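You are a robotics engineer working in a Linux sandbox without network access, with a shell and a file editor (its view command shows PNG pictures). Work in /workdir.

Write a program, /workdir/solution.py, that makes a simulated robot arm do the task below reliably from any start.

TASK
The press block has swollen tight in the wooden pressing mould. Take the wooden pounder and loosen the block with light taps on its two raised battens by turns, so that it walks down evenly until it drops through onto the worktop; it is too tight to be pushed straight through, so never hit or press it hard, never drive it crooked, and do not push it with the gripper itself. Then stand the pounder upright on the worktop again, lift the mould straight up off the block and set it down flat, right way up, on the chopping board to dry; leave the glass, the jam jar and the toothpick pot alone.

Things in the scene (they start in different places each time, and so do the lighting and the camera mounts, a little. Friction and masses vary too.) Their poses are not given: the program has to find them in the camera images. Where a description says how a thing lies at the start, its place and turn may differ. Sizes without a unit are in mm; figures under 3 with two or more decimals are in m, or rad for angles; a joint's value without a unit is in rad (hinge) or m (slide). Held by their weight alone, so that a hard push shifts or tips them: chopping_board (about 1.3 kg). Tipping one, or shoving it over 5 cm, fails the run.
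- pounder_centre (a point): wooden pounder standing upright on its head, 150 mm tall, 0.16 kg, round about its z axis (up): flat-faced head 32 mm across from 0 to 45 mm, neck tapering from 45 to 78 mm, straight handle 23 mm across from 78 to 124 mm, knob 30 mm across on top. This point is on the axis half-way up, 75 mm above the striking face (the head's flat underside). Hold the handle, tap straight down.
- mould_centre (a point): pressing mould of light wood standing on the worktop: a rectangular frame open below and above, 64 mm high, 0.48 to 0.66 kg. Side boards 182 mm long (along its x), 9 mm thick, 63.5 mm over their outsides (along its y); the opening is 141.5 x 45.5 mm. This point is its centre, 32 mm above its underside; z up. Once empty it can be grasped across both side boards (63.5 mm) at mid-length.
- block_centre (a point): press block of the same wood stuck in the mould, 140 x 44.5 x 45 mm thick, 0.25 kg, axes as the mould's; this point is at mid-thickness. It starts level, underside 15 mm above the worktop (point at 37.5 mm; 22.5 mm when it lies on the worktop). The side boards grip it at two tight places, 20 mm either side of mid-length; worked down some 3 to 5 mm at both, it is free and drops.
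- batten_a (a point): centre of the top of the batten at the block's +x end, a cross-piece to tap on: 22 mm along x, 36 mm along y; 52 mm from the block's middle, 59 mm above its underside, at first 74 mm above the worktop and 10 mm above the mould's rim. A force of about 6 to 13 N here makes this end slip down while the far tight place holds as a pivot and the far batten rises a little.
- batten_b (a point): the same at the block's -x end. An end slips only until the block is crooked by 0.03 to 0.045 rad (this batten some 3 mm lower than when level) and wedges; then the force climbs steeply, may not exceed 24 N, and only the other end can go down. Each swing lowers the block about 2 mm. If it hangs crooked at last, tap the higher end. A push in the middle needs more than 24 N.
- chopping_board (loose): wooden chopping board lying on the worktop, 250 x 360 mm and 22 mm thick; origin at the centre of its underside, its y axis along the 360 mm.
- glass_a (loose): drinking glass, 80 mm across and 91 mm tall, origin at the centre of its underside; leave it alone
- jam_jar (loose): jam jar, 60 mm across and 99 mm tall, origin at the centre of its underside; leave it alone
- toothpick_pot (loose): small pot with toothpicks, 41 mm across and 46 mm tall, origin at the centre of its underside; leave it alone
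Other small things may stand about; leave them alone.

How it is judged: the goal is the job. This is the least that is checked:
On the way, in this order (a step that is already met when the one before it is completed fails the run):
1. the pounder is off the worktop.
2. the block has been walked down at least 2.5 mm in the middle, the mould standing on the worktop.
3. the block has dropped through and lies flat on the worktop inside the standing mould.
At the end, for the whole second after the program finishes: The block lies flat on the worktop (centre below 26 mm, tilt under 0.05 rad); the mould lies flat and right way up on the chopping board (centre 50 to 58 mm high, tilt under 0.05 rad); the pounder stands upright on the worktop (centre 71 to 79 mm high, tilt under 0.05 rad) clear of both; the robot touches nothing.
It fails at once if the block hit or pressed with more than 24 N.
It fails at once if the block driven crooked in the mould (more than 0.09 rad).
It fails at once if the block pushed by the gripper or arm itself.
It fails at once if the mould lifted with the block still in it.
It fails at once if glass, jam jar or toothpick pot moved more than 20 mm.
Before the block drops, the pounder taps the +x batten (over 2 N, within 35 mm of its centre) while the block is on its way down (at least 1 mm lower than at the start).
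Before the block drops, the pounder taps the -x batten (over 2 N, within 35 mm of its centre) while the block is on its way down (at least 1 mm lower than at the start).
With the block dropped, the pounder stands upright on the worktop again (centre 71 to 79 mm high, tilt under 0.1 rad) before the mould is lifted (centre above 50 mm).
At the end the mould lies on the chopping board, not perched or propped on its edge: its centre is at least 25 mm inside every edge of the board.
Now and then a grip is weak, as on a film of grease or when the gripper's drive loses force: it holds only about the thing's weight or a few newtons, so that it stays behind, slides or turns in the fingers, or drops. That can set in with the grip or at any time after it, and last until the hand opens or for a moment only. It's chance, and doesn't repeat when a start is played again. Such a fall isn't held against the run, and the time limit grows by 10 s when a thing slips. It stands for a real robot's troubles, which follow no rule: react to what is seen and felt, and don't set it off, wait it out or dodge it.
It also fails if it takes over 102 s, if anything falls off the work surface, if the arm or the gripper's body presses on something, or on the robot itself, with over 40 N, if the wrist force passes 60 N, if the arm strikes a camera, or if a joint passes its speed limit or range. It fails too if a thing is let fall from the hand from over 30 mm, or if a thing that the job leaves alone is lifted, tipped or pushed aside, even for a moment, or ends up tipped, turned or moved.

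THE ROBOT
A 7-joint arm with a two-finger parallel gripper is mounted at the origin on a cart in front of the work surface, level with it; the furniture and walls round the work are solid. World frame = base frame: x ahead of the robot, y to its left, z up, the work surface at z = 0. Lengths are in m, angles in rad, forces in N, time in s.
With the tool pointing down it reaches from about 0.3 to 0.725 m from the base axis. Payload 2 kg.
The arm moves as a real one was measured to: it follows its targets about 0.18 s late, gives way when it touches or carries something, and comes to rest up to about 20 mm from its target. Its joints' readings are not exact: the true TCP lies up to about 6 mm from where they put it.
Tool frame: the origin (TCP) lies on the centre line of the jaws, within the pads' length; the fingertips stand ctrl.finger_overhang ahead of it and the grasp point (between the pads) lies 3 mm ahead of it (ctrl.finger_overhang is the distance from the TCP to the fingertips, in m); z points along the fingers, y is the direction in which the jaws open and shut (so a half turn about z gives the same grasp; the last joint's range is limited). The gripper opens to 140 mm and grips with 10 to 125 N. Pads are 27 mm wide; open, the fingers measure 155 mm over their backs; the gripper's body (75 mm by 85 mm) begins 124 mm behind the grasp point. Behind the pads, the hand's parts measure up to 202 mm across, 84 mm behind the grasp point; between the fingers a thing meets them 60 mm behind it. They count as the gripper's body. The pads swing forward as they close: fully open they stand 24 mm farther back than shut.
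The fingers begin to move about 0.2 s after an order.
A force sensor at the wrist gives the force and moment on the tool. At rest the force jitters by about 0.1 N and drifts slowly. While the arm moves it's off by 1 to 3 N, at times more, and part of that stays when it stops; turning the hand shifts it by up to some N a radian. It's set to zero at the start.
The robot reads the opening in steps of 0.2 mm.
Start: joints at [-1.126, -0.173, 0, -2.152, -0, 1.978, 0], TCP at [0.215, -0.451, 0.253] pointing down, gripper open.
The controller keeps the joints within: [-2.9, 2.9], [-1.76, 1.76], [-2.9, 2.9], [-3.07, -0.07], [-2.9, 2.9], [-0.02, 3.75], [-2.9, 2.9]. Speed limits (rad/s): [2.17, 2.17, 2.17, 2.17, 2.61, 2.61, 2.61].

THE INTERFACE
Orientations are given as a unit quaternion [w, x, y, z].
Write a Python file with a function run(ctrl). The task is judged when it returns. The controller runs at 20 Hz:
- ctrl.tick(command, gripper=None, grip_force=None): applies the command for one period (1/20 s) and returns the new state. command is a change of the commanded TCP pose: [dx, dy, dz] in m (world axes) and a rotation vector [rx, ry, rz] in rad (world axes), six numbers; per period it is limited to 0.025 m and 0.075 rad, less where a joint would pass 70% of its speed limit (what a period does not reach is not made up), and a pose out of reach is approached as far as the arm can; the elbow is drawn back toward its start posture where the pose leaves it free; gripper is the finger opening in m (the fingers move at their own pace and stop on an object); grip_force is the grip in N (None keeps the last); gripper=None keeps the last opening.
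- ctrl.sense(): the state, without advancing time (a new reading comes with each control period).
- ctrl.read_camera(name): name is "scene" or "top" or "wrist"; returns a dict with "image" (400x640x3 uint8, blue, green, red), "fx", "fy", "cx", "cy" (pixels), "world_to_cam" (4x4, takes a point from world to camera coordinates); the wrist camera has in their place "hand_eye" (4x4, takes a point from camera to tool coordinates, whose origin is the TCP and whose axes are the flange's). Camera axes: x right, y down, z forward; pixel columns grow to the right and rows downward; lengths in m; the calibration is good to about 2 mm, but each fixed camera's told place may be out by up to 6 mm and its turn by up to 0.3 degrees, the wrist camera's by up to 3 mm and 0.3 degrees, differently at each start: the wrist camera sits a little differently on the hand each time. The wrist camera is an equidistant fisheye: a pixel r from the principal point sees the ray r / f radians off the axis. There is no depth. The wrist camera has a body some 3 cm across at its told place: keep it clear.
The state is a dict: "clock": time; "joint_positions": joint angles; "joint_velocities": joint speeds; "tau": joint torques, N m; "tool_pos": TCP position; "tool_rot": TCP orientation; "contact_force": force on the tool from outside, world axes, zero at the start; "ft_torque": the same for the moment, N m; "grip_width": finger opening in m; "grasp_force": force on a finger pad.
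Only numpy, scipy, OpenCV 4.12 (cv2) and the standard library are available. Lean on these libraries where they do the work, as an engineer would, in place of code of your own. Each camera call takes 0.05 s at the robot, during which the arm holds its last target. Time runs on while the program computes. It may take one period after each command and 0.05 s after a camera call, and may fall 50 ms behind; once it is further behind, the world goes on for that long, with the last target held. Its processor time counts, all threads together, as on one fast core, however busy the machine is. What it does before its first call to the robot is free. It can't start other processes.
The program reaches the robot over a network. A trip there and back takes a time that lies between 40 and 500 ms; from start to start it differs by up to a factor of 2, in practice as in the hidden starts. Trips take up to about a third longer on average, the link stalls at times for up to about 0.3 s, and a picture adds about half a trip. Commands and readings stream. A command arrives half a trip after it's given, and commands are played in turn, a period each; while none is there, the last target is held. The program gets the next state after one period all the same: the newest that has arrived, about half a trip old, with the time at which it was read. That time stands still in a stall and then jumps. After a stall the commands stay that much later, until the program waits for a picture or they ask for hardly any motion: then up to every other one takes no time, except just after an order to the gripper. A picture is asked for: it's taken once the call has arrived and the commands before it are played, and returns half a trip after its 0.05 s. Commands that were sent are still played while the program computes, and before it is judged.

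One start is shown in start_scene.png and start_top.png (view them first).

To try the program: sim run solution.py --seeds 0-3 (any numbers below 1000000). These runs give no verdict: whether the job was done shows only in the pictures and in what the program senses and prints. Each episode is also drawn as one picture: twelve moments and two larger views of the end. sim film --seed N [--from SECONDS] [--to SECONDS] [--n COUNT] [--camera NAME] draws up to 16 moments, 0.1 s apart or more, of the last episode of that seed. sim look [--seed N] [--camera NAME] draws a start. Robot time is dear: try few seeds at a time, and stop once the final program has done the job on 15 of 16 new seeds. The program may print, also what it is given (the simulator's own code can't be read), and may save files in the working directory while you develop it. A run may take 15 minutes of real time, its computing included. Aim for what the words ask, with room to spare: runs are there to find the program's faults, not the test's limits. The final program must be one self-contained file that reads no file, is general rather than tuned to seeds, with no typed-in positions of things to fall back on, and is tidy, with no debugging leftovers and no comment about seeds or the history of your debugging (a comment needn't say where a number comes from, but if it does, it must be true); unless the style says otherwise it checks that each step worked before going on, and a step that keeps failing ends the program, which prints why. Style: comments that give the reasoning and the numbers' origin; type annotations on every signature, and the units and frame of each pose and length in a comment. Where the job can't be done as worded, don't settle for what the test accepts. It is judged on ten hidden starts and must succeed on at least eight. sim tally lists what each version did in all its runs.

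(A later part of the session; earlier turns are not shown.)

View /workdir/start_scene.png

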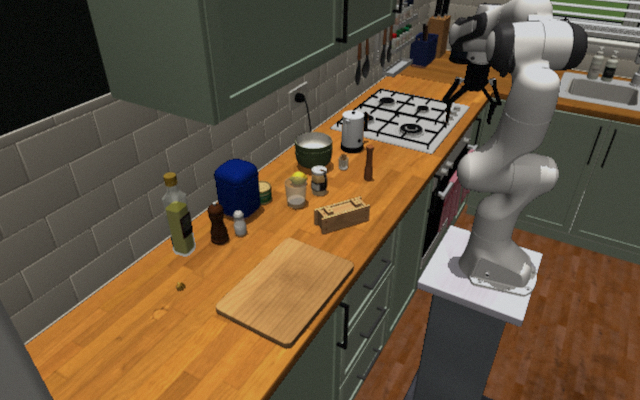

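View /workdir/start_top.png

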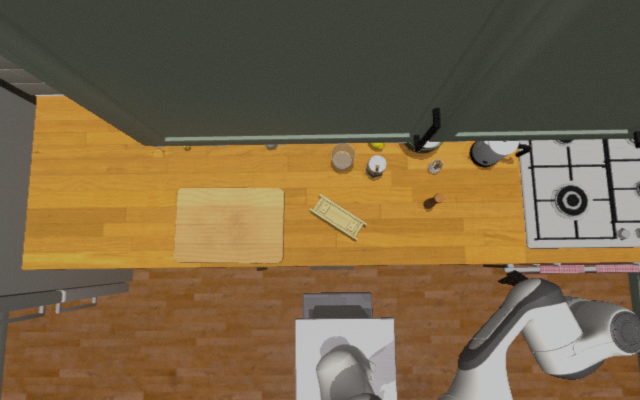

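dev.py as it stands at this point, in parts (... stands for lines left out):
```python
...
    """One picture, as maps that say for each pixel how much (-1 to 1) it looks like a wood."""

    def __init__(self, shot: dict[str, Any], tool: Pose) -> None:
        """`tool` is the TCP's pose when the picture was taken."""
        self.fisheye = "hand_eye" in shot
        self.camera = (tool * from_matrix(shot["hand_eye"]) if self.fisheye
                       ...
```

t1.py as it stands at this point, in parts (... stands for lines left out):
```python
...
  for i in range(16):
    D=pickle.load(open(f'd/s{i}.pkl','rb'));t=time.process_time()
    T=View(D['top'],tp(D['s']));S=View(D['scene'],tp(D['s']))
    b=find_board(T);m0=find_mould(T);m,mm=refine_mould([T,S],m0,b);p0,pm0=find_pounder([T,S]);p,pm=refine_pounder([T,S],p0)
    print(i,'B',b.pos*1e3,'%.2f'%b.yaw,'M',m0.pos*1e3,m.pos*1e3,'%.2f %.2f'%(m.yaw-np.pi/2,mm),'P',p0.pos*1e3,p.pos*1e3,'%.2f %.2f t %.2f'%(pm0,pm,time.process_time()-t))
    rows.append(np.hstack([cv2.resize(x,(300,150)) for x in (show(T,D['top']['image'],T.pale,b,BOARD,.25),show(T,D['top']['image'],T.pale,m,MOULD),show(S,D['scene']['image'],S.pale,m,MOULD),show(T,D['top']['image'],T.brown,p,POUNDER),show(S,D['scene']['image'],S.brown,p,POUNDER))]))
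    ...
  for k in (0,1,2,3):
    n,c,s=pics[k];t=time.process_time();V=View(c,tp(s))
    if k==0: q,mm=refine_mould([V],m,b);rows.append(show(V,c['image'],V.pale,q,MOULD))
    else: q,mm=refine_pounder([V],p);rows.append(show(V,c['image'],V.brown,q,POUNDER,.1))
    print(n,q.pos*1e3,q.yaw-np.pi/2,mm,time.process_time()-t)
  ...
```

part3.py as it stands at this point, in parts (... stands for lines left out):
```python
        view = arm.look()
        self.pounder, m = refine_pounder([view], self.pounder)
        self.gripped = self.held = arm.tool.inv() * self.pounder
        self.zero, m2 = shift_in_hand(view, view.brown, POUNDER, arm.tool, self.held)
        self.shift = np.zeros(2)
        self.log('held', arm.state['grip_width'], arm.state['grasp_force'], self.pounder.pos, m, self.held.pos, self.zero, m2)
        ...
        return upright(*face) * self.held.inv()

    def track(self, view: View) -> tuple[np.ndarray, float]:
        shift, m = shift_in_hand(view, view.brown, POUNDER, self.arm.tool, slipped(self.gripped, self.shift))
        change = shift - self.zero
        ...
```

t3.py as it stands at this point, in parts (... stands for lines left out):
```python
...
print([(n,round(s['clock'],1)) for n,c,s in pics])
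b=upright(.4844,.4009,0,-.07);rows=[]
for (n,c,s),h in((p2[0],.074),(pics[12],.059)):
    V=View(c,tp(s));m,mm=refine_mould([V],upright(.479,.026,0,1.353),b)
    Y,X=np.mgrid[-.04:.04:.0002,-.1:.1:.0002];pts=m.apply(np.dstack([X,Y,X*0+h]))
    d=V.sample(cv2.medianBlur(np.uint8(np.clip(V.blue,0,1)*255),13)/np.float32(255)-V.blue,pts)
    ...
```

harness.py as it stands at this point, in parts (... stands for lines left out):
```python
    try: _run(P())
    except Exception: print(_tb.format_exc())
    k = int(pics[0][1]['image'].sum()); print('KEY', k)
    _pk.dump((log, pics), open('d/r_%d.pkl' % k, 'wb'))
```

```bash
cd /workdir; cat > solution.py <<'E'
"""Tap a stuck press block out of its mould, then set the mould on the chopping board.

The fixed cameras find the things roughly; the wrist camera measures each one again from close by,
in the posture in which the hand will work on it, so that most calibration error cancels. Heights
are found by touch.

Units are m, rad, N and s. Poses are in the world (base) frame unless a comment names another.
Sizes come from the task sheet; figures marked "measured" come from trial runs on this robot.
"""
from __future__ import annotations

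from collections.abc import Callable, Sequence
from dataclasses import dataclass, field
from itertools import product
from typing import Any

import cv2
import numpy as np
from numpy.typing import ArrayLike
from scipy.optimize import minimize
from scipy.spatial.transform import Rotation

cv2.setNumThreads(1)  # processor time is charged for all threads together

UP = np.array([0.0, 0.0, 1.0])


class StepFailed(Exception):
    """A step that cannot be made to work; the message says why."""


@dataclass(frozen=True)
class Pose:
    """A frame: origin `pos` (m) and orientation `rot`, both in its parent frame."""

    pos: np.ndarray
    rot: Rotation

    def apply(self, points: ArrayLike) -> np.ndarray:
        """Points (m) of this frame, expressed in the parent frame."""
        return np.asarray(points) @ self.rot.as_matrix().T + self.pos

    def __mul__(self, other: Pose) -> Pose:
        return Pose(self.apply(other.pos), self.rot * other.rot)

    def inv(self) -> Pose:
        return Pose(-self.rot.inv().apply(self.pos), self.rot.inv())

    def shifted(self, offset: ArrayLike) -> Pose:
        """The same frame moved by `offset` (m, parent frame)."""
        return Pose(self.pos + offset, self.rot)

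    @property
    def yaw(self) -> float:
        """Heading of the x axis (rad)."""
        x_axis = self.rot.apply([1.0, 0.0, 0.0])
        return float(np.arctan2(x_axis[1], x_axis[0]))


def upright(x: float, y: float, z: float = 0.0, yaw: float = 0.0) -> Pose:
    """A level frame at (x, y, z) m, turned by `yaw` rad."""
    return Pose(np.array([x, y, z], float), Rotation.from_rotvec(yaw * UP))


def from_matrix(matrix: np.ndarray) -> Pose:
    """The pose that a 4x4 transform (m) stands for."""
    return Pose(matrix[:3, 3].copy(), Rotation.from_matrix(matrix[:3, :3]))


def slipped(held: Pose, shift: ArrayLike) -> Pose:
    """A thing's pose `held` (tool frame) after the slips that flat pads allow it.

    `shift` is a turn (rad) about the jaws' axis and a slide (m) up the thing's own z axis.
    """
    turn, slide = shift
    return Pose(np.zeros(3), Rotation.from_rotvec([0.0, turn, 0.0])) * held * upright(0, 0, slide)


# ---------------------------------------------------------------- the things
# A shape is a stack of convex parts, each given by its vertices (m) in the thing's own frame,
# whose origin is the centre of its underside.

POUNDER_HEIGHT, HANDLE_WIDTH = 0.150, 0.023
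MOULD_LENGTH, MOULD_WIDTH, MOULD_HEIGHT, WALL = 0.182, 0.0635, 0.064, 0.009
BOARD_WIDTH, BOARD_LENGTH, BOARD_HEIGHT = 0.250, 0.360, 0.022
# Mould frame: a batten's top is at x = +-BATTEN_X, at these heights before and after the drop.
BATTEN_X, BATTEN_START, BATTEN_DROPPED = 0.052, 0.074, 0.059


def box(x: float, y: float, length: float, width: float, height: float) -> np.ndarray:
    """Corners of a box that stands on z = 0, centred on (x, y); all in m."""
    return np.array(list(product((x - length / 2, x + length / 2),
                                 (y - width / 2, y + width / 2), (0.0, height))))


def turned(profile: Sequence[tuple[float, float]]) -> np.ndarray:
    """Shape of revolution from (height, radius) pairs in m."""
    angles = np.linspace(0.0, 2 * np.pi, 16, endpoint=False)
    rings = [np.c_[r * np.cos(angles), r * np.sin(angles), np.full(16, z)] for z, r in profile]
    return np.array([np.vstack(pair) for pair in zip(rings, rings[1:])])


# The knob's shoulder (to 133 mm) and the end boards' thickness (as the sides') are judged from
# wrist pictures.
POUNDER = turned([(0.0, 0.016), (0.045, 0.016), (0.078, 0.0115), (0.124, 0.0115),
                  (0.133, 0.015), (POUNDER_HEIGHT, 0.015)])
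SIDES = [box(0, s * (MOULD_WIDTH - WALL) / 2, MOULD_LENGTH, WALL, MOULD_HEIGHT) for s in (-1, 1)]
ENDS = [box(s * (0.1415 + WALL) / 2, 0, WALL, 0.0455, MOULD_HEIGHT) for s in (-1, 1)]
EMPTY_MOULD = np.array(SIDES + ENDS)
FULL_MOULD = np.array(SIDES + [box(0, 0, 0.1415 + 2 * WALL, 0.0455, MOULD_HEIGHT)])
BOARD = np.array([box(0, 0, BOARD_WIDTH, BOARD_LENGTH, BOARD_HEIGHT)])

# The search grid (m) covers the worktop from its front edge (x = 0.33, measured) to the arm's reach.
CELL = 0.004
GRID_X, GRID_Y = np.meshgrid(np.arange(0.332, 0.72, CELL), np.arange(-0.56, 0.72, CELL),
                             indexing="ij")


def grid_at(height: float) -> np.ndarray:
    """The search grid's points (m) at `height` m above the worktop."""
    return np.dstack([GRID_X, GRID_Y, np.full_like(GRID_X, height)])


# ---------------------------------------------------------------- seeing

def ramp(value: np.ndarray, zero: float, width: float) -> np.ndarray:
    """Soft threshold: -1 below `zero - width`, +1 above `zero + width`."""
    return np.clip((value - zero) / width, -1.0, 1.0).astype(np.float32)


class Picture:
    """An image and the camera that took it."""

    def __init__(self, shot: dict[str, Any], tool: Pose) -> None:
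        """`tool` is the TCP's pose when the picture was taken."""
        self.tool, self.on_wrist = tool, "hand_eye" in shot
        self.camera = (tool * from_matrix(shot["hand_eye"]) if self.on_wrist
                       else from_matrix(shot["world_to_cam"]).inv())
        self.focal = np.array([shot["fx"], shot["fy"]])
        self.centre = np.array([shot["cx"], shot["cy"]])
        self.image = cv2.GaussianBlur(shot["image"].astype(np.float32), (0, 0), 0.7)

    def sample(self, image: np.ndarray, points: np.ndarray) -> np.ndarray:
        """Values of `image` where an (h, w, 3) array of points (m) appears; 0 out of view."""
        local = self.camera.inv().apply(points)
        off_axis = np.hypot(local[..., 0], local[..., 1]) + 1e-9
        scale = (np.arctan2(off_axis, local[..., 2]) / off_axis if self.on_wrist
                 else 1.0 / local[..., 2])
        pixels = local[..., :2] * scale[..., None] * self.focal + self.centre
        return cv2.remap(image, pixels.astype(np.float32), None, cv2.INTER_LINEAR)

    def veil(self) -> np.ndarray:
        """The blurred copy (40 px, measured) that a smudged lens mixes into the image."""
        small = cv2.resize(self.image, None, fx=1 / 8, fy=1 / 8, interpolation=cv2.INTER_AREA)
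        return cv2.resize(cv2.GaussianBlur(small, (0, 0), 40 / 8), self.image.shape[1::-1])

    def glare(self, opening: float) -> float:
        """The veil's share of a wrist picture with empty jaws `opening` m wide.

        The fingers are black, so whatever orange shows on them comes from the veil.
        """
        veil, shares = self.veil(), []
        for side in (-1, 1):
            strip = self.tool.apply([[[-0.0135, side * (opening / 2 + y), z]  # a flank, tool frame
                                      for y in np.linspace(-0.002, 0.012, 15)]
                                     for z in np.linspace(-0.02, 0.0, 6)])
            seen, glow = (self.sample(each, strip).reshape(-1, 3) for each in (self.image, veil))
            finger = np.argsort(seen[:, 2])[:20]
            shares.append(np.mean(seen[finger, 2] - seen[finger, 0])
                          / max(np.mean(glow[finger, 2] - glow[finger, 0]), 25.0))
        return float(np.clip(np.mean(shares), 0.0, 0.6))


class View(Picture):
    """A picture with wood maps, which say for each pixel how much (-1 to 1) it looks like a wood."""

    def __init__(self, shot: dict[str, Any], tool: Pose, glare: float) -> None:
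        super().__init__(shot, tool)
        image = np.maximum((self.image - glare * self.veil()) / (1.0 - glare), 2.0)
        # Colour ratios hardly change with shade. They are scaled so that the worktop, the
        # commonest orange in the search area, is 0 and grey is 1, which cancels the lamp's tint.
        log = np.log(image)
        ratios = log[..., :2] - log[..., 2:]
        seen = self.sample(ratios, grid_at(0.0)[::3, ::3]).reshape(-1, 2)
        orange = seen[seen[:, 0] < -0.9]
        if len(orange) < 50:
            raise StepFailed("a camera does not show the worktop")
        self.blue, green = cv2.split(np.float32(1.0 - ratios / np.median(orange, axis=0)))
        # Measured (blue, green): mould and board (0.4 to 0.65, 0.25 to 0.6), pounder (0.15 to
        # 0.35, -0.25 to 0), worktop within about 0.15 of (0, 0), grey things above 0.7 in blue.
        self.pale = np.minimum(ramp(self.blue, 0.29, 0.1), -ramp(self.blue, 0.78, 0.06))
        self.brown = np.minimum.reduce([ramp(self.blue - green, 0.18, 0.08),
                                        ramp(self.blue, 0.06, 0.06), -ramp(green, 0.12, 0.06)])
        # The black fingers and the pounder hide what is behind them: little or no evidence there.
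        fingers = (image[..., 2] < 35.0) & self.on_wrist
        self.brown[fingers] = -0.2
        self.pale[fingers | (self.brown > 0.5)] = 0.0


class Patch:
    """A wood map redrawn as a pinhole view aimed at one thing, so that its edges are straight."""

    def __init__(self, view: View, wood: np.ndarray, centre: np.ndarray, radius: float) -> None:
        """Covers `radius` m about the point `centre` (m), with two samples to a camera pixel."""
        ray = centre - view.camera.pos
        aim = Rotation.align_vectors([ray], [UP])[0]
        self.origin, self.axes = view.camera.pos, aim.as_matrix()
        self.focal = 2.0 * view.focal[0]
        self.half = int(radius / np.linalg.norm(ray) * self.focal)
        span = np.arange(-self.half, self.half + 1) / self.focal
        u, v = np.meshgrid(span, span)
        self.wood = view.sample(wood, Pose(self.origin, aim).apply(np.dstack([u, v, 1 + 0 * u])))

    def outline(self, parts: np.ndarray) -> np.ndarray:
        """Mask of the silhouette of convex parts (vertices in m)."""
        local = (parts - self.origin) @ self.axes
        pixels = local[..., :2] / np.maximum(local[..., 2:], 0.01) * self.focal + self.half
        mask = np.zeros(self.wood.shape, np.uint8)
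        for part in np.round(pixels * 16).astype(np.int32):  # 4 bits of sub-pixel position
            cv2.fillConvexPoly(mask, cv2.convexHull(part), 1, shift=4)
        return mask

    def without(self, parts: np.ndarray) -> Patch:
        """This patch, with the pixels in and near the silhouette of `parts` (m) made neutral."""
        self.wood[cv2.dilate(self.outline(parts), np.ones((15, 15))) > 0] = 0.0
        return self

    def fit(self, shape: np.ndarray, place: Callable[[np.ndarray], Pose], steps: Sequence[float],
            guesses: Sequence[ArrayLike] = ()) -> tuple[np.ndarray, float]:
        """The parameters for which the silhouette covers most of the wood and least of the rest.

        `place` turns parameters into a pose and `steps` are their likely errors. The search starts
        from zeros or the best of `guesses`. Also returns the match: the mean of the wood map over
        the part of the silhouette that is not hidden.
        """
        def cost(x: np.ndarray) -> float:
            mask = self.outline(place(x * steps).apply(shape))
            return -cv2.mean(self.wood, mask)[0] * cv2.countNonZero(mask)

        start = min([np.zeros(len(steps))] + [np.divide(x, steps) for x in guesses], key=cost)
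        simplex = np.vstack([start, start + np.eye(len(steps))])
        best = steps * minimize(cost, start, method="Nelder-Mead", options={
            "initial_simplex": simplex, "xatol": 0.04, "fatol": np.inf, "maxfev": 200}).x
        inside = self.wood[self.outline(place(best).apply(shape)) > 0]
        return best, float(inside.sum() / max((abs(inside) > 0.25).sum(), inside.size / 3, 1))


def find_rectangle(wood: np.ndarray, length: float, width: float,
                   wall: float = np.inf) -> tuple[Pose, float]:
    """Best place of a `length` x `width` m rectangle in a wood map on the search grid.

    Its x axis runs along `length` and points to the robot's left. The match is 1 for wood all
    over it (or over a rim `wall` m wide) and none in a 12 mm band round it.
    """
    band = 0.012
    half = int((np.hypot(length, width) / 2 + band) / CELL)
    dx, dy = np.mgrid[-half:half + 1, -half:half + 1] * CELL
    wood = cv2.copyMakeBorder(wood, *[half] * 4, cv2.BORDER_CONSTANT, value=-1.0)
    found = []
    for yaw in np.linspace(0.0, np.pi, 36, endpoint=False):
        outside = np.maximum(abs(dx * np.cos(yaw) + dy * np.sin(yaw)) - length / 2,
                             abs(dy * np.cos(yaw) - dx * np.sin(yaw)) - width / 2)
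        inner, ring = (outside <= 0) & (outside > -wall), (outside > 0) & (outside < band)
        kernel = np.float32(inner / inner.sum() - ring / ring.sum()) / 2
        _, match, _, (col, row) = cv2.minMaxLoc(cv2.matchTemplate(wood, kernel, cv2.TM_CCORR))
        found.append((upright(GRID_X[row, col], GRID_Y[row, col], 0.0, yaw), match))
    return max(found, key=lambda entry: entry[1])


def find_board(top: View) -> Pose:
    """The chopping board's pose, its y axis pointing to the robot's left."""
    guess, match = find_rectangle(top.sample(top.pale, grid_at(BOARD_HEIGHT)),
                                  BOARD_LENGTH, BOARD_WIDTH)
    if match < 0.5:
        raise StepFailed("the chopping board is not to be seen")

    def place(p: np.ndarray) -> Pose:
        return guess * upright(p[0], p[1], 0.0, p[2] - np.pi / 2)

    return place(Patch(top, top.pale, guess.pos, 0.25).fit(BOARD, place, [0.004, 0.004, 0.04])[0])


def find_mould(top: View) -> Pose:
    """The rough pose of the mould with the block in it."""
    pose, match = find_rectangle(top.sample(top.pale, grid_at(MOULD_HEIGHT)),
                                 MOULD_LENGTH - WALL, MOULD_WIDTH + CELL)
    if match < 0.5:
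        raise StepFailed("the mould is not to be seen")
    return pose


def refine_mould(view: View, guess: Pose, board: Pose) -> tuple[Pose, float]:
    """Pose and match of the mould round the block. The board, of like colour, is left out."""
    def place(p: np.ndarray) -> Pose:
        return guess * upright(p[0], p[1], 0.0, p[2])

    patch = Patch(view, view.pale, guess.apply(UP * MOULD_HEIGHT / 2), 0.125)
    best, match = patch.without(board.apply(BOARD)).fit(FULL_MOULD, place, [0.006, 0.006, 0.04])
    return place(best), match


def find_empty_mould(view: View, board: Pose) -> tuple[Pose, float]:
    """Pose and match of the empty mould, standing on the worktop, the board or the block."""
    # The mould is about 0.1 bluer than the board (measured), so the threshold goes half-way.
    xs, ys = np.meshgrid(np.linspace(-0.11, 0.11, 20), np.linspace(-0.16, 0.16, 30))
    on_board = board.apply(np.dstack([xs, ys, np.full_like(xs, BOARD_HEIGHT)]))
    blues = view.sample(view.blue, on_board)[view.sample(view.pale, on_board) > 0.5]
    threshold = np.median(blues) + 0.05 if blues.size > 20 else 0.4
    wood = np.minimum(ramp(view.blue, threshold, 0.03), view.pale) * (view.pale != 0.0)
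    found = []
    for z in (0.0, BOARD_HEIGHT, BATTEN_DROPPED):
        rim = view.sample(wood, grid_at(z + MOULD_HEIGHT))
        pose, match = find_rectangle(rim, MOULD_LENGTH - 2 * WALL, MOULD_WIDTH, WALL)
        found.append((pose.shifted(UP * z), match))
    guess = max(found, key=lambda entry: entry[1])[0]

    def place(p: np.ndarray) -> Pose:
        return guess * upright(*p)

    patch = Patch(view, wood, guess.apply(UP * MOULD_HEIGHT / 2), 0.125)
    best, match = patch.fit(EMPTY_MOULD, place, [0.005, 0.003, 0.01, 0.04])
    return place(best), match


def find_pounder(views: Sequence[View]) -> Pose:
    """The place where all views best show brown along an upright pounder's axis."""
    heights = np.linspace(0.01, POUNDER_HEIGHT - 0.01, 7)
    match = np.min([np.mean([view.sample(view.brown, grid_at(z)) for z in heights], axis=0)
                    for view in views], axis=0)
    cell = np.unravel_index(cv2.blur(match, (3, 3)).argmax(), match.shape)
    if match[cell] < -0.6:
        raise StepFailed("no standing pounder is to be seen")
    return upright(GRID_X[cell], GRID_Y[cell])


def refine_pounder(view: View, guess: Pose) -> tuple[Pose, float]:
    """Pose and match of the pounder standing on the worktop within some 25 mm of `guess`."""
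    def place(p: np.ndarray) -> Pose:
        return guess.shifted([*p, 0.0])

    patch = Patch(view, view.brown, guess.apply(UP * POUNDER_HEIGHT / 2), 0.1)
    best, match = patch.fit(POUNDER, place, [0.006, 0.006],
                            list(product((-0.016, 0.0, 0.016), repeat=2)))
    return place(best), match


def batten_heights(view: View, mould: Pose) -> np.ndarray:
    """Heights (m) of the -x and +x battens' tops in a slanting view; NaN for one not seen.

    Each batten has two dark dowel heads, 9 mm either side of its centre (measured). Its height is
    the one at which both fall on dark spots in the picture.
    """
    spots = cv2.blur(view.blue, (13, 13)) - cv2.blur(view.blue, (3, 3))
    heights = np.arange(BATTEN_DROPPED - 0.006, BATTEN_START + 0.006, 0.0005)
    found = []
    for x in (-BATTEN_X, BATTEN_X):
        dowels = mould.apply([[[x, y, z] for y in (-0.009, 0.009)] for z in heights])
        depth = view.sample(spots, dowels).mean(axis=1)
        found.append(heights[depth.argmax()] if depth.max() > 0.06 else np.nan)
    return np.array(found)


def shift_in_hand(patch: Patch, shape: np.ndarray, tool: Pose,
                  held: Pose) -> tuple[np.ndarray, float]:
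    """How far a thing is seen to have `slipped` from its pose `held` (tool frame); and the match."""
    guesses = list(product(np.linspace(-0.6, 0.6, 7), np.linspace(-0.045, 0.015, 5)))
    return patch.fit(shape, lambda p: tool * slipped(held, p), [0.08, 0.006], guesses)


# ---------------------------------------------------------------- moving

PERIOD = 0.05
STIFFNESS = 650.0  # N/m at the TCP, measured by pressing down
# A plain downward order also pushes sideways; this level shift per m of it cancels that (measured).
PRESS_DRIFT = np.array([-0.35, -0.12, 0.0])
CONTACT = 1.2  # N; in a slow move the force reading wanders by about 0.5 N (measured)
ALL_BUT_HEIGHT = np.array([1, 1, 0, 1, 1, 1])
# Full grip: at 80 N the pounder turned by 0.07 rad in a few taps (measured). The jaws first close
# softly, so that they do not strike.
SOFT_GRIP, FULL_GRIP = 25.0, 120.0


def hand(yaw: float, lean: float = 0.0) -> Rotation:
    """Tool pointing down, jaws level, fingers tipped by `lean` toward the heading `yaw` (rad)."""
    return Rotation.from_euler("ZYX", [yaw, -lean, np.pi])


@dataclass
class Touch:
    """What one downward press felt."""

    heights: list[float] = field(default_factory=list)  # of the TCP (m), reading by reading
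    loads: list[float] = field(default_factory=list)  # upward force (N) at those heights
    firm: bool = False  # it ended on something solid

    @property
    def first(self) -> float:
        """TCP height (m) at which the present contact began; the latest one if there is none."""
        clear = [z for z, load in zip(self.heights, self.loads) if load < CONTACT]
        return clear[-1] if clear else self.heights[0]

    @property
    def rise(self) -> float:
        """How much the force (N) has risen over the last 0.5 mm."""
        start = next(i for i, z in enumerate(self.heights) if z < self.heights[-1] + 0.0005)
        return self.loads[-1] - self.loads[start]


class Arm:
    """Drives the TCP to goal poses, learning the offset that sag and joint friction call for."""

    def __init__(self, ctrl: Any) -> None:
        self.ctrl = ctrl
        self.state = ctrl.sense()
        self.goal = self.sent = self.tool
        self.offset = np.zeros(6)  # added to the goal: m, then a rotation vector in rad
        self.forces = [self.state["contact_force"]]
        self.fresh = True  # False while the link stalls and the reading is an old one
        self.glare: float | None = None  # of the wrist lens, from its first picture

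    @property
    def tool(self) -> Pose:
        """The TCP's latest reported pose."""
        return Pose(self.state["tool_pos"],
                    Rotation.from_quat(self.state["tool_rot"], scalar_first=True))

    def force(self, readings: int = 4) -> np.ndarray:
        """Mean of the latest wrist forces (N)."""
        return np.mean(self.forces[-readings:], axis=0)

    def error(self) -> np.ndarray:
        """From the reported pose to the goal: m, then a rotation vector in rad."""
        tool = self.tool
        return np.r_[self.goal.pos - tool.pos, (self.goal.rot * tool.rot.inv()).as_rotvec()]

    def step(self, **gripper: float) -> None:
        """One control period toward the goal, within the controller's limits for a period."""
        shift = self.goal.pos + self.offset[:3] - self.sent.pos
        turn = (Rotation.from_rotvec(self.offset[3:]) * self.goal.rot
                * self.sent.rot.inv()).as_rotvec()
        shift *= 0.024 / max(np.linalg.norm(shift), 0.024)
        turn *= 0.07 / max(np.linalg.norm(turn), 0.07)
        self.sent = Pose(self.sent.pos + shift, Rotation.from_rotvec(turn) * self.sent.rot)
        before = self.state["clock"]
        self.state = self.ctrl.tick(np.r_[shift, turn], **gripper)
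        self.fresh = self.state["clock"] > before
        if self.fresh:
            self.forces.append(self.state["contact_force"])

    def wait(self, seconds: float) -> None:
        for _ in range(round(seconds / PERIOD)):
            self.step()

    def trim(self, axes: ArrayLike = 1.0) -> None:
        """Integrate the error into the offset, at a rate (2/s) that a lag of some 0.35 s allows."""
        if self.fresh:
            self.offset += 2.0 * PERIOD * np.clip(self.error(), -0.03, 0.03) * axes

    def move(self, goal: Pose, speed: float = 0.25, via: np.ndarray | None = None,
             trim: ArrayLike = 0.0, carrying: float | None = None) -> None:
        """Send a smooth move at a mean `speed` (m/s); the arm arrives a little later.

        The path is straight, or a parabola that rounds off a corner at the point `via` (m). The
        axes marked in `trim`, which the move must leave alone, are corrected on the way. If it is
        `carrying` a thing of that width (m), the move ends where the thing is lost.
        """
        start = self.goal
        via = (start.pos + goal.pos) / 2 if via is None else via
        length = np.linalg.norm(np.diff([start.pos, via, goal.pos], axis=0), axis=1).sum()
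        turn = (goal.rot * start.rot.inv()).as_rotvec()
        # The peak rate is pi / 2 of the mean: 0.85 rad/s stays under the 1.5 rad/s allowed.
        seconds = max(length / speed + 0.2, np.linalg.norm(turn) / 0.85)
        for phase in np.linspace(0.0, np.pi, int(seconds / PERIOD) + 2)[1:]:
            if carrying and not self.holds(carrying):
                return
            u = (1.0 - np.cos(phase)) / 2
            self.goal = Pose((1 - u) ** 2 * start.pos + 2 * u * (1 - u) * via + u ** 2 * goal.pos,
                             Rotation.from_rotvec(u * turn) * start.rot)
            self.trim(trim)
            self.step()

    def rest(self) -> None:
        """Wait until the readings show the arm standing still at the end of its move."""
        self.wait(0.25)
        for _ in range(30):
            if self.fresh and abs(self.state["joint_velocities"]).max() < 0.04:
                return
            self.step()

    def settle(self, tolerance: ArrayLike) -> None:
        """Bring the errors (m along x, y, z, then rad) within `tolerance`, or try to for 2 s."""
        self.rest()
        for _ in range(40):
            if np.all(abs(self.error()) < tolerance):
                return
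            self.trim()
            self.step()
        if np.linalg.norm(self.error()[:3]) > 0.012:
            raise StepFailed("the arm does not reach its goal")

    def close(self, width: float) -> bool:
        """Grip a thing `width` m across; False if it is not between the jaws."""
        self.step(gripper=0.0, grip_force=SOFT_GRIP)
        for _ in range(30):
            self.step()
            if self.state["grip_width"] < width + 0.003:
                break
        self.step(grip_force=FULL_GRIP)
        self.wait(0.45)
        return self.holds(width)

    def open(self, width: float) -> None:
        """Open the jaws to `width` m."""
        self.step(gripper=width)
        for _ in range(40):
            self.step()
            if self.state["grip_width"] > width - 0.005:
                return
        raise StepFailed("the jaws do not open")

    def holds(self, width: float) -> bool:
        """Whether the jaws are shut on a thing `width` m across; they read up to 5 mm less."""
        return -0.009 < self.state["grip_width"] - width < 0.012

    def look(self, camera: str = "wrist") -> View:
        """A picture, taken with the arm at rest."""
        if camera == "wrist":
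            self.rest()
        shot = self.ctrl.read_camera(camera)
        self.state = self.ctrl.sense()
        if camera != "wrist":
            return View(shot, self.tool, 0.0)
        if self.glare is None:
            self.glare = Picture(shot, self.tool).glare(self.state["grip_width"])
        return View(shot, self.tool, self.glare)

    def descend(self, near: float, lowest: float, force: float,
                enough: Callable[[Touch], bool] | None = None) -> Touch:
        """From rest, go straight down onto something and press it with `force` N.

        The TCP goes quickly to the height `near` (m), then feels its way. It stops early if
        `enough` says so, and gives up below the height `lowest` (m). The rate falls as the force
        nears its aim, so that the age of the readings causes little overshoot.
        """
        free, touch = self.force(), Touch()
        self.move(self.goal.shifted(UP * min(near - self.tool.pos[2], 0.0)), 0.1)
        for _ in range(160):
            if self.fresh:
                load = self.force(2) - free
                touch.loads.append(load[2])
                touch.heights.append(self.tool.pos[2])
                # A small force may be the moving sensor's error: the arm has to have stopped too.
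                pressed = load[2] > force and (load[2] > 6.0 or touch.rise > CONTACT)
                touch.firm = pressed or bool(enough and enough(touch))
                if touch.firm or touch.heights[-1] < lowest:
                    break
                if load[2] < CONTACT:
                    step = -UP * 0.028
                else:  # keep the push vertical: lean against the drift and yield to what is left
                    rate = np.clip(1.5 * (force + 2.0 - load[2]) / STIFFNESS, 0.0, 0.02)
                    step = rate * (PRESS_DRIFT - UP) + 1.5 * load * [1, 1, 0] / STIFFNESS
                self.goal = self.goal.shifted(step * PERIOD)
            self.step()
        return touch


# ---------------------------------------------------------------- the job

ATTEMPTS = 4
# Upright jaws would close on the knob. Leaning 36 degrees they cross the straight handle, the knob
# catches a pounder that slides, and the wrist camera sees all of it. Coming from the front right
# keeps the joints well inside their ranges and the wrist clear of the wall cupboard.
POUNDER_HAND = hand(np.radians(65), np.radians(36))
HANDLE_GRIP = 0.097  # TCP height above the striking face: the pads cover the straight part
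POUNDER_OPENING, MOULD_OPENING = 0.07, 0.095
TRAVEL_HEIGHT = BATTEN_START + 0.022  # of the striking face; the arm sags up to 12 mm (measured)
# A tap ends when the batten wedges, or else at TAP_FORCE, just above the 13 N that an end may need.
# Only if the block then fails to move is it raised, to no more than 6 N below the 24 N limit.
TAP_FORCE, MAX_TAP_FORCE = 13.5, 18.0
MAX_TAPS = 12  # 5 or 6 do it (measured)
MOULD_GRIP = 0.036  # TCP height above the mould's underside, which leaves the fingertips 14 mm
MOULD_CLEAR = BATTEN_DROPPED + 0.012  # height of the mould's underside that clears the block
SAG = 0.018  # of the arm as it lifts the mould (measured)
# Where the mould goes, board frame: a little to the front, away from the cupboard, and a little
# to the right, for a short carry; all of it stays 45 mm or more inside the edges.
BOARD_SPOT = np.array([-0.03, -0.04, BOARD_HEIGHT])


class Job:
    """The steps of the job and what is known of the scene."""

    def __init__(self, ctrl: Any) -> None:
        self.arm = Arm(ctrl)
        self.arm.step(gripper=POUNDER_OPENING)
        top, scene = self.arm.look("top"), self.arm.look("scene")
        self.board, self.mould = find_board(top), find_mould(top)
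        self.pounder = find_pounder([top, scene])  # where it stands, or last stood
        self.gripped = upright(0, 0)  # the pounder as it was gripped, tool frame
        self.seen_gripped = np.zeros(2)  # the shift (rad, m) that the camera showed even then
        self.shift = np.zeros(2)  # how far it has slipped since (rad, m)
        self.end = -1  # the batten to tap next: the sign of its x in the mould frame

    def report(self, news: str) -> None:
        print(f"{self.arm.state['clock']:5.1f} s  {news}")

    def do(self) -> None:
        self.sight_pounder()
        for _ in range(ATTEMPTS):
            self.take_pounder()
            felt_drop = self.walk_block_down()
            self.stand_pounder()
            if felt_drop and self.block_is_down():
                self.move_mould()
                return
            self.sight_pounder()
        raise StepFailed("the block could not be tapped through")

    # ------------------------------------------------------------ the pounder

    def at_handle(self, back: float = 0.0) -> Pose:
        """TCP pose on the standing pounder's handle, or drawn `back` m and a little up from it."""
        return Pose(self.pounder.pos + (HANDLE_GRIP + back / 3) * UP
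                    - POUNDER_HAND.apply(UP * back), POUNDER_HAND)

    @property
    def held(self) -> Pose:
        """The pounder's pose in the tool frame."""
        return slipped(self.gripped, self.shift)

    def face_at(self, point: np.ndarray) -> Pose:
        """TCP pose that holds the pounder upright with its striking face at `point` (m).

        The hand makes up for at most 0.35 rad of turn, to keep the wrist camera off the worktop.
        """
        rot = slipped(self.gripped, [np.clip(self.shift[0], -0.35, 0.35), 0.0]).rot.inv()
        return Pose(point - rot.apply(self.held.pos), rot)

    def sight_pounder(self) -> None:
        """With open jaws, draw back from the pounder, see that it stands, and measure where."""
        arm = self.arm
        for _ in range(2):
            arm.move(self.at_handle(back=0.1))
            view = arm.look()
            pose, match = refine_pounder(view, self.pounder)
            if match > 0.6:
                self.pounder = pose
                return
            self.pounder = find_pounder([view, arm.look("scene")])
        raise StepFailed("the pounder does not stand on the worktop")

    def pounder_shift(self, view: View) -> tuple[np.ndarray, float]:
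        """The pounder's shift in the hand (rad, m) as `view` shows it, and the match."""
        centre = (view.tool * self.held).apply(UP * POUNDER_HEIGHT / 2)
        return shift_in_hand(Patch(view, view.brown, centre, 0.12), POUNDER, view.tool, self.gripped)

    def grip_is_sound(self, view: View) -> bool:
        """Update the pounder's pose in the hand; False if the grip has let it slip."""
        seen, match = self.pounder_shift(view)
        if match < 0.5 or not self.arm.holds(HANDLE_WIDTH):
            return False
        change = seen - self.seen_gripped - self.shift
        self.shift = self.shift + change
        # In a sound grip it seems to move by up to 0.02 rad and 1 mm between pictures (measured).
        return bool(np.all(abs(change) < [0.06, 0.003]) and abs(self.shift[0]) < 0.15
                    and self.arm.state["grasp_force"] > SOFT_GRIP)

    def take_pounder(self) -> None:
        """Grip the sighted pounder by its handle and lift it a little."""
        arm = self.arm
        for _ in range(ATTEMPTS):
            arm.move(self.at_handle(), 0.17)
            arm.settle([0.003, 0.003, 0.003, 0.012, 0.012, 0.03])
            if arm.close(HANDLE_WIDTH):
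                view = arm.look()
                self.pounder = refine_pounder(view, self.pounder)[0]  # the jaws have centred it
                self.gripped, self.shift = view.tool.inv() * self.pounder, np.zeros(2)
                self.seen_gripped = self.pounder_shift(view)[0]
                arm.move(self.face_at(self.pounder.pos + UP * 0.035), 0.15)
                if self.grip_is_sound(arm.look()):
                    self.report("the pounder is in the hand")
                    return
                if arm.holds(HANDLE_WIDTH):
                    arm.descend(arm.tool.pos[2], view.tool.pos[2] - 0.01, 3.0)
            self.report("the grip on the pounder failed")
            arm.open(POUNDER_OPENING)
            self.sight_pounder()
        raise StepFailed("the pounder could not be picked up")

    def stand_pounder(self) -> None:
        """Stand the pounder where it came from, let go, and see that it stands."""
        arm = self.arm
        home = self.pounder.pos
        arm.move(self.face_at(home + UP * 0.03), via=self.face_at(home + UP * 0.17).pos,
                 carrying=HANDLE_WIDTH)
        for _ in range(3):  # a pounder that has turned is set upright and looked at again
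            before = self.shift
            self.grip_is_sound(arm.look())
            if abs(self.shift[0] - before[0]) < 0.04:
                break
            arm.move(self.face_at(home + UP * 0.03))
        if arm.holds(HANDLE_WIDTH):
            arm.rest()
            standing = self.face_at(home).pos[2]
            if not arm.descend(standing + 0.01, standing - 0.02, 3.0).firm:
                self.report("the pounder did not meet the worktop firmly")
            self.pounder = upright(*(arm.tool * self.held).pos[:2])
        else:
            self.report("the pounder has dropped")
            arm.move(arm.goal.shifted(UP * 0.03))
        arm.open(POUNDER_OPENING)
        self.sight_pounder()
        self.report("the pounder stands on the worktop")

    # ------------------------------------------------------------ the block

    def over_batten(self, height: float) -> Pose:
        """TCP pose with the striking face over the next batten, `height` m above the worktop."""
        return self.face_at(self.mould.apply([self.end * BATTEN_X, 0.0, height]))

    def tap(self, top: float, force: float) -> tuple[float, float, np.ndarray]:
        """Tap the next batten, which is no higher than `top` m, with at most about `force` N.

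        Returns the striking face's heights (m) at first touch and at the end, and the level error
        (m) with which it came to lie on the batten.
        """
        arm = self.arm
        reach = self.over_batten(0.0).pos[2]  # from the striking face up to the TCP

        def enough(touch: Touch) -> bool:
            """The end has given way and then wedged, or there is no batten above the rim."""
            wedged = touch.first - touch.heights[-1] > 0.002 and touch.loads[-1] > 7.0
            sunk = touch.first - reach < MOULD_HEIGHT + 0.0015
            return touch.rise > 3.0 and (sunk or (wedged and force == TAP_FORCE))

        touch = arm.descend(reach + top + 0.006, reach + BATTEN_DROPPED - 0.005, force, enough)
        miss = self.mould.apply([self.end * BATTEN_X, 0.0, 0.0]) - (arm.tool * self.held).pos
        self.report(f"tap on batten {'a' if self.end > 0 else 'b'}: from "
                    f"{(touch.first - reach) * 1000:.1f} to "
                    f"{(touch.heights[-1] - reach) * 1000:.1f} mm, let go at {touch.loads[-1]:.0f} N")
        arm.move(self.over_batten(TRAVEL_HEIGHT))
        return touch.first - reach, touch.heights[-1] - reach, miss[:2]

    def walk_block_down(self) -> bool:
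        """Tap the battens by turns until the block is felt to be down; False if the grip fails."""
        arm = self.arm
        arm.move(self.over_batten(TRAVEL_HEIGHT), carrying=HANDLE_WIDTH,
                 via=self.face_at(self.pounder.pos + UP * 0.14).pos)
        force = TAP_FORCE
        depth = {-1: BATTEN_START, 1: BATTEN_START}  # height (m) that each batten was driven to
        aim = {-1: arm.offset[:2].copy(), 1: arm.offset[:2].copy()}  # level offset (m) for each
        for _ in range(MAX_TAPS):
            view = arm.look()
            if not self.grip_is_sound(view):
                self.report("the pounder has slipped in the hand")
                return False
            if self.end < 0:  # from over the -x batten the camera sees the whole mould
                pose, match = refine_mould(view, self.mould, self.board)
                if match < 0.7:
                    raise StepFailed("the mould is not where it was")
                self.mould = pose
            arm.offset[:2] = aim[self.end]
            arm.goal = self.over_batten(TRAVEL_HEIGHT)
            # A tap on the other end raises this one by up to 3 mm (measured).
            first, last, miss = self.tap(depth[self.end] + 0.003, force)
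            # A block that is still held has its higher batten above the rim, and neither below it.
            if first < MOULD_HEIGHT + 0.0015 or last < MOULD_HEIGHT - 0.003:
                return True
            if last > depth[self.end] - 0.001:
                force = min(force + 1.5, MAX_TAP_FORCE)
            depth[self.end] = last
            aim[self.end] += 0.6 * np.clip(miss, -0.008, 0.008)
            self.end = -self.end
            arm.move(self.over_batten(TRAVEL_HEIGHT), carrying=HANDLE_WIDTH)
        self.report("the block has not dropped")
        return False

    def block_is_down(self) -> bool:
        """Look into the mould, since lifting it with the block still stuck would spoil the job."""
        arm = self.arm
        arm.move(Pose(self.mould.pos + [-0.02, -0.03, 0.2], POUNDER_HAND))
        view = arm.look()
        self.mould, match = refine_mould(view, self.mould, self.board)
        heights = batten_heights(view, self.mould)
        if match < 0.7 or np.isnan(heights).all():
            raise StepFailed("the block is not to be seen in the mould")
        self.report(f"the battens are seen at {heights[0] * 1000:.0f} and {heights[1] * 1000:.0f} mm")
        self.end = 1 if np.nanargmax(heights) else -1
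        return bool(np.nanmax(heights) < MOULD_HEIGHT)

    # ------------------------------------------------------------ the mould

    def at_mould(self, height: float) -> Pose:
        """TCP pose `height` m above the mould's underside, jaws across the side boards."""
        return Pose(self.mould.apply(UP * height), hand(self.mould.yaw % np.pi))

    def sight_mould(self) -> None:
        """Measure the mould from above with the open hand, round the block or off it."""
        view = self.arm.look()
        pose, match = refine_mould(view, upright(*self.mould.pos[:2], 0.0, self.mould.yaw),
                                   self.board)
        if match < 0.85 or self.mould_is_on_board():
            pose, match = find_empty_mould(view, self.board)
        if match < 0.4:
            raise StepFailed("the mould is not to be seen standing right way up")
        self.mould = pose

    def mould_is_on_board(self) -> bool:
        """Whether all four corners of the mould are over the board."""
        corners = (self.board.inv() * self.mould).apply(EMPTY_MOULD)[..., :2]
        return bool(np.all(abs(corners) < [BOARD_WIDTH / 2, BOARD_LENGTH / 2]))

    def carry_mould(self) -> None:
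        """Lift the sighted mould straight up and set it on the board; give up if the grip fails."""
        arm = self.arm
        arm.move(self.at_mould(MOULD_GRIP), 0.1)
        # The block has 0.5 mm of play on each side, so the jaws must be level before they close.
        arm.settle([0.002, 0.002, 0.004, 0.008, 0.008, 0.015])
        empty = arm.force()
        if not arm.close(MOULD_WIDTH):
            return
        grip = arm.tool
        held = grip.inv() * self.mould
        lift = max(MOULD_CLEAR - self.mould.pos[2], 0.025)
        arm.move(arm.goal.shifted(UP * (lift + SAG)), 0.08, trim=ALL_BUT_HEIGHT)
        view = arm.look()
        if not arm.holds(MOULD_WIDTH):
            return
        weight = (empty - arm.force())[2]
        patch = Patch(view, view.pale, (view.tool * held).apply(UP * MOULD_HEIGHT / 2), 0.14)
        turn, slide = shift_in_hand(patch.without(self.board.apply(BOARD)), FULL_MOULD,
                                    view.tool, held)[0]
        droop = max(abs(np.sin(turn)) * 0.07 - slide, 0.0)  # of the lower end board
        underside = (view.tool * held).pos[2] - droop
        self.report(f"the mould weighs {weight:.1f} N and hangs {underside * 1000:.0f} mm up")
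        if weight < 2.5 or underside < 0.04:  # it has stayed behind, or is still round the block
            arm.descend(arm.tool.pos[2], grip.pos[2], max(weight, 0.0) + 2.0)
            return
        if underside < MOULD_CLEAR - 0.006:
            arm.move(arm.goal.shifted(UP * (MOULD_CLEAR - underside)), 0.1, carrying=MOULD_WIDTH)

        # The path bends toward the robot at first, away from the glass and the jar.
        here, spot = arm.goal.pos, self.board.apply(BOARD_SPOT)
        front = max(min(here[0] - 0.05, spot[0]), GRID_X.min() + 0.09)
        arm.move(Pose(np.r_[spot[:2], here[2]], hand(self.board.yaw + np.pi / 2)),
                 via=np.r_[front, here[1:]], carrying=MOULD_WIDTH)
        arm.rest()
        if arm.holds(MOULD_WIDTH):
            standing = grip.pos[2] - self.mould.pos[2] + BOARD_HEIGHT
            arm.descend(standing + droop + 0.012, standing - 0.008, weight)

    def move_mould(self) -> None:
        """Bring the mould from round the block to the board, and see that it stands there."""
        arm = self.arm
        arm.step(gripper=MOULD_OPENING)
        for _ in range(ATTEMPTS):
            # Any higher, the upright wrist would come level with the cupboard (z = 0.52, measured).
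            arm.move(self.at_mould(MOULD_HEIGHT + 0.04))
            self.sight_mould()
            self.carry_mould()
            arm.open(MOULD_OPENING)
            # The wrist reaches 45 mm beyond the TCP; the cupboard's handle is at x = 0.56 (measured).
            x, y, _ = arm.tool.pos
            arm.move(Pose(np.array([min(x, 0.5), y, 0.165]), arm.goal.rot),
                     via=np.array([x, y, 0.165]))
            self.mould = upright(x, y, 0.0, arm.goal.yaw)
            self.sight_mould()
            if self.mould_is_on_board():
                self.report("the mould stands on the chopping board")
                return
            self.report("the mould has not reached the board")
        raise StepFailed("the mould could not be carried to the board")


def run(ctrl: Any) -> None:
    try:
        Job(ctrl).do()
    except StepFailed as why:
        print(f"Stopped: {why}")
E
cat > harness.py <<'E'

import pickle as _pk, traceback as _tb
_run = run
def _spy(name):
    f = globals()[name]
    def g(*a, **k):
        r = f(*a, **k)
        print('      ', name, (r[0].pos, round(r[0].yaw, 3)) if isinstance(r[0], Pose) else r[0], round(r[1], 2)); return r
    globals()[name] = g
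for _n in ('refine_pounder', 'find_empty_mould', 'shift_in_hand', 'refine_mould'): _spy(_n)
_tap = Job.tap
def _t(s, *a):
    r = _tap(s, *a); print('       miss', r[2], 'gf', round(s.arm.state['grasp_force'])); return r
Job.tap = _t
def run(ctrl):
    np.set_printoptions(precision=4, suppress=True, linewidth=160)
    log, pics = [], []
    class P:
        finger_overhang = ctrl.finger_overhang
        cp = ctrl.sense()['tool_pos'].copy()
        def sense(s): return ctrl.sense()
        def tick(s, c, **k):
            if 'FAULT' in globals(): k = FAULT(ctrl.sense(), k)
            r = ctrl.tick(c, **k); s.cp = s.cp + c[:3]; log.append(dict(r, cp=s.cp, c=np.array(c))); return r
        def read_camera(s, n):
            c = ctrl.read_camera(n); pics.append((n, c, ctrl.sense())); return c
    try: _run(P())
    except Exception: print(_tb.format_exc())
    F = np.array([s['contact_force'] for s in log]); t = np.array([s['clock'] for s in log]); w = np.array([s['grip_width'] for s in log])
    from scipy.signal import find_peaks
    d = np.linalg.norm(F - np.median(F[80:], 0), axis=1)
    print('force peaks', [(round(t[i]), round(d[i], 1).item()) for i in find_peaks(d, 8, distance=30)[0]])
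    k = int(pics[0][1]['image'].sum()); print('KEY', k)
    _pk.dump((log, pics), open('d/r_%d.pkl' % k, 'wb'))
E
SRC=solution.py ./go.sh 1-4
```

```text
seed 1: ran (78.17 s, 1.23 s of it while the program computed)
  peaks (forces smoothed over 0.04 s; joint_speed as a share of its limit): {'wrist_N': 14.84, 'joint_speed': 0.52}
  printed:
           refine_pounder (array([ 0.5125, -0.3087,  0.    ]), 0.0) 0.86
           refine_pounder (array([ 0.5192, -0.3092,  0.    ]), 0.0) 0.88
           shift_in_hand [ 0.0357 -0.0027] 0.94
           shift_in_hand [ 0.0347 -0.0024] 0.94
      9.2 s  the pounder is in the hand
           shift_in_hand [ 0.0491 -0.0024] 0.94
           refine_mould (array([0.5369, 0.0272, 0.    ]), 1.848) 0.97
     15.7 s  tap on batten b: from 74.9 to 71.3 mm, let go at 14 N
           miss [-0.0015  0.0012] gf 118
           shift_in_hand [ 0.0463 -0.0024] 0.94
     21.3 s  tap on batten a: from 76.4 to 70.7 mm, let go at 13 N
           miss [-0.0014 -0.0012] gf 118
           shift_in_hand [ 0.0469 -0.0025] 0.93
           refine_mould (array([0.5371, 0.0276, 0.    ]), 1.847) 0.97
     25.6 s  tap on batten b: from 74.5 to 68.6 mm, let go at 12 N
           miss [0.0001 0.0013] gf 118
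           shift_in_hand [ 0.0447 -0.0022] 0.94
     29.6 s  tap on batten a: from 73.5 to 66.5 mm, let go at 8 N
           miss [-0.0002  0.0002] gf 118
           shift_in_hand [ 0.0454 -0.0023] 0.93
           refine_mould (array([0.5371, 0.0273, 0.    ]), 1.848) 0.97
     33.5 s  tap on batten b: from 70.0 to 63.6 mm, let go at 8 N
           miss [0.     0.0001] gf 118
           shift_in_hand [ 0.0447 -0.0022] 0.94
     37.1 s  tap on batten a: from 60.4 to 60.3 mm, let go at 4 N
           miss [-0.0002  0.002 ] gf 118
           shift_in_hand [ 0.0392 -0.0025] 0.95
           refine_pounder (array([ 0.5233, -0.3104,  0.    ]), 0.0) 0.86
     46.0 s  the pounder stands on the worktop
           refine_mould (array([0.537 , 0.0268, 0.    ]), 1.848) 0.98
     49.7 s  the battens are seen at 58 and 60 mm
           refine_mould (array([0.5386, 0.029 , 0.    ]), 1.844) 0.98
           shift_in_hand [ 0.1905 -0.0156] 0.79
     58.0 s  the mould weighs 6.7 N and hangs 39 mm up
           refine_mould (array([0.5363, 0.0389, 0.    ]), 1.87) 0.98
     62.2 s  the mould has not reached the board
           refine_mould (array([0.5357, 0.0386, 0.    ]), 1.86) 0.98
           shift_in_hand [-0.2328  0.02  ] 0.81
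     68.6 s  the mould weighs 5.9 N and hangs 74 mm up
           refine_mould (array([0.434 , 0.3922, 0.    ]), 1.526) 0.0
           find_empty_mould (array([0.4352, 0.3898, 0.0228]), 1.499) 0.73
     76.5 s  the mould stands on the chopping board
    force peaks [(16, 16.1), (22, 15.1), (26, 15.4), (30, 10.7), (34, 10.1), (56, 9.2), (60, 8.8), (67, 8.5)]
    KEY 80866184
seed 2: ran (75.33 s, 1.44 s of it while the program computed)
  peaks (forces smoothed over 0.04 s; joint_speed as a share of its limit): {'wrist_N': 14.01, 'joint_speed': 0.54}
  printed:
           refine_pounder (array([ 0.5002, -0.2321,  0.    ]), 0.0) 0.77
           refine_pounder (array([ 0.5048, -0.2309,  0.    ]), 0.0) 0.84
           shift_in_hand [ 0.0357 -0.0036] 0.92
           shift_in_hand [ 0.0459 -0.0038] 0.91
      8.7 s  the pounder is in the hand
           shift_in_hand [-0.0687 -0.004 ] 0.92
     12.1 s  the pounder has slipped in the hand
           shift_in_hand [-0.0773 -0.0038] 0.93
           refine_pounder (array([ 0.5091, -0.2314,  0.    ]), 0.0) 0.76
     19.5 s  the pounder stands on the worktop
           refine_pounder (array([ 0.509 , -0.2313,  0.    ]), 0.0) 0.75
           refine_pounder (array([ 0.5109, -0.2291,  0.    ]), 0.0) 0.84
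           shift_in_hand [ 0.0338 -0.0032] 0.91
           shift_in_hand [ 0.044  -0.0032] 0.91
     24.1 s  the pounder is in the hand
           shift_in_hand [ 0.0499 -0.0031] 0.91
           refine_mould (array([ 0.4648, -0.0047,  0.    ]), 1.325) 0.96
     29.9 s  tap on batten b: from 74.8 to 71.5 mm, let go at 12 N
           miss [-0.0045 -0.0007] gf 107
           shift_in_hand [ 0.0457 -0.0029] 0.91
     34.4 s  tap on batten a: from 75.3 to 70.7 mm, let go at 12 N
           miss [-0.0047 -0.0013] gf 106
           shift_in_hand [ 0.0498 -0.0033] 0.9
           refine_mould (array([ 0.4647, -0.0046,  0.    ]), 1.327) 0.96
     38.9 s  tap on batten b: from 74.9 to 67.9 mm, let go at 13 N
           miss [-0.0003 -0.0002] gf 107
           shift_in_hand [ 0.0405 -0.0029] 0.9
     42.8 s  tap on batten a: from 71.6 to 65.0 mm, let go at 8 N
           miss [ 0.0009 -0.0002] gf 107
           shift_in_hand [ 0.0528 -0.003 ] 0.9
           refine_mould (array([ 0.4648, -0.0048,  0.    ]), 1.326) 0.96
     46.5 s  tap on batten b: from 59.5 to 59.4 mm, let go at 4 N
           miss [ 0.0009 -0.0014] gf 109
           shift_in_hand [ 0.0438 -0.0032] 0.91
           refine_pounder (array([ 0.5112, -0.2304,  0.    ]), 0.0) 0.75
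     53.9 s  the pounder stands on the worktop
           refine_mould (array([ 0.4642, -0.005 ,  0.    ]), 1.326) 0.97
     57.2 s  the battens are seen at 60 and 60 mm
           refine_mould (array([ 0.4681, -0.0029,  0.    ]), 1.325) 0.97
           shift_in_hand [ 0.0127 -0.0025] 0.79
     66.2 s  the mould weighs 4.6 N and hangs 70 mm up
           refine_mould (array([0.4609, 0.419 , 0.    ]), 1.678) 0.0
           find_empty_mould (array([0.4598, 0.4183, 0.0202]), 1.657) 0.61
     73.7 s  the mould stands on the chopping board
    force peaks [(30, 13.0), (35, 14.4), (39, 15.5), (43, 9.9)]
    KEY 83368997
seed 3: ran (62.52 s, 1.14 s of it while the program computed)
  peaks (forces smoothed over 0.04 s; joint_speed as a share of its limit): {'wrist_N': 14.44, 'joint_speed': 0.53}
  printed:
           refine_pounder (array([ 0.4552, -0.2959,  0.    ]), 0.0) 0.81
           refine_pounder (array([ 0.4601, -0.296 ,  0.    ]), 0.0) 0.81
           shift_in_hand [ 0.0336 -0.0033] 0.87
           shift_in_hand [ 0.0293 -0.0034] 0.87
      8.8 s  the pounder is in the hand
           shift_in_hand [ 0.0459 -0.0032] 0.86
           refine_mould (array([ 0.4949, -0.006 ,  0.    ]), 1.759) 0.97
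     15.2 s  tap on batten b: from 74.6 to 71.0 mm, let go at 14 N
           miss [-0.003   0.0022] gf 118
           shift_in_hand [ 0.0432 -0.0032] 0.87
     20.7 s  tap on batten a: from 76.2 to 70.8 mm, let go at 12 N
           miss [-0.0023 -0.0006] gf 118
           shift_in_hand [ 0.0475 -0.0034] 0.87
           refine_mould (array([ 0.4953, -0.0061,  0.    ]), 1.759) 0.97
     25.1 s  tap on batten b: from 74.2 to 68.2 mm, let go at 14 N
           miss [-0.0007  0.0002] gf 118
           shift_in_hand [ 0.0407 -0.0033] 0.87
     28.8 s  tap on batten a: from 72.2 to 66.1 mm, let go at 7 N
           miss [-0.      0.0001] gf 118
           shift_in_hand [ 0.0514 -0.0034] 0.86
           refine_mould (array([ 0.4952, -0.0058,  0.    ]), 1.76) 0.97
     33.0 s  tap on batten b: from 69.3 to 59.1 mm, let go at 11 N
           miss [ 0.0007 -0.0003] gf 117
           shift_in_hand [ 0.0295 -0.0036] 0.87
           refine_pounder (array([ 0.4627, -0.2965,  0.    ]), 0.0) 0.8
     40.9 s  the pounder stands on the worktop
           refine_mould (array([ 0.4951, -0.0062,  0.    ]), 1.76) 0.98
     44.4 s  the battens are seen at 58 and 58 mm
           refine_mould (array([ 0.4979, -0.0052,  0.    ]), 1.764) 0.98
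           shift_in_hand [-0.0347 -0.0022] 0.81
     53.1 s  the mould weighs 5.5 N and hangs 67 mm up
           refine_mould (array([0.487 , 0.3938, 0.    ]), 1.595) 0.0
           find_empty_mould (array([0.4876, 0.3943, 0.0238]), 1.585) 0.86
     60.9 s  the mould stands on the chopping board
    force peaks [(16, 14.8), (21, 13.8), (25, 15.5), (29, 9.2), (33, 13.5), (51, 30.8)]
    KEY 83170677
seed 4: ran (66.43 s, 1.1 s of it while the program computed)
  peaks (forces smoothed over 0.04 s; joint_speed as a share of its limit): {'wrist_N': 15.87, 'joint_speed': 0.71}
  printed:
           refine_pounder (array([ 0.5515, -0.2673,  0.    ]), 0.0) 0.82
           refine_pounder (array([ 0.5572, -0.2671,  0.    ]), 0.0) 0.82
           shift_in_hand [ 0.0481 -0.0052] 0.93
           shift_in_hand [ 0.0491 -0.0052] 0.93
      9.1 s  the pounder is in the hand
           shift_in_hand [ 0.0699 -0.005 ] 0.91
           refine_mould (array([ 0.4906, -0.0285,  0.    ]), 1.157) 0.94
     15.2 s  tap on batten b: from 74.4 to 71.3 mm, let go at 13 N
           miss [-0.0031 -0.0012] gf 118
           shift_in_hand [ 0.0587 -0.0053] 0.92
     19.3 s  tap on batten a: from 74.8 to 70.3 mm, let go at 12 N
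           miss [-0.0023 -0.0014] gf 118
           shift_in_hand [ 0.0674 -0.0052] 0.9
           refine_mould (array([ 0.4904, -0.0287,  0.    ]), 1.159) 0.94
     23.7 s  tap on batten b: from 74.1 to 67.9 mm, let go at 13 N
           miss [-0.0005  0.0002] gf 118
           shift_in_hand [ 0.0637 -0.0053] 0.93
     27.6 s  tap on batten a: from 74.1 to 65.6 mm, let go at 8 N
           miss [-0.0003 -0.0013] gf 118
           shift_in_hand [ 0.0608 -0.0053] 0.9
           refine_mould (array([ 0.4906, -0.0288,  0.    ]), 1.155) 0.94
     31.7 s  tap on batten b: from 69.1 to 62.5 mm, let go at 8 N
           miss [ 0.0001 -0.0003] gf 118
           shift_in_hand [ 0.0608 -0.0053] 0.93
     35.4 s  tap on batten a: from 59.8 to 59.4 mm, let go at 3 N
           miss [0.0007 0.0018] gf 118
           shift_in_hand [ 0.055  -0.0051] 0.93
           refine_pounder (array([ 0.5598, -0.2699,  0.    ]), 0.0) 0.81
     44.0 s  the pounder stands on the worktop
           refine_mould (array([ 0.4904, -0.0291,  0.    ]), 1.157) 0.94
     47.3 s  the battens are seen at 62 and 60 mm
           refine_mould (array([ 0.494 , -0.0272,  0.    ]), 1.16) 0.96
           shift_in_hand [ 0.0019 -0.0098] 0.78
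     56.5 s  the mould weighs 4.9 N and hangs 63 mm up
           refine_mould (array([0.4401, 0.359 , 0.    ]), 1.634) 0.0
           find_empty_mould (array([0.4408, 0.358 , 0.0197]), 1.636) 0.82
     64.8 s  the mould stands on the chopping board
    force peaks [(15, 13.6), (20, 14.3), (24, 17.3), (28, 12.6), (32, 10.3), (36, 8.3), (42, 8.3)]
    KEY 84942803
seed 1 drawn, picture: /workdir/pics/film_43_1.png
seed 2 drawn, picture: /workdir/pics/film_43_2.png
seed 3 drawn, picture: /workdir/pics/film_43_3.png
seed 4 drawn, picture: /workdir/pics/film_43_4.png
4 run
```

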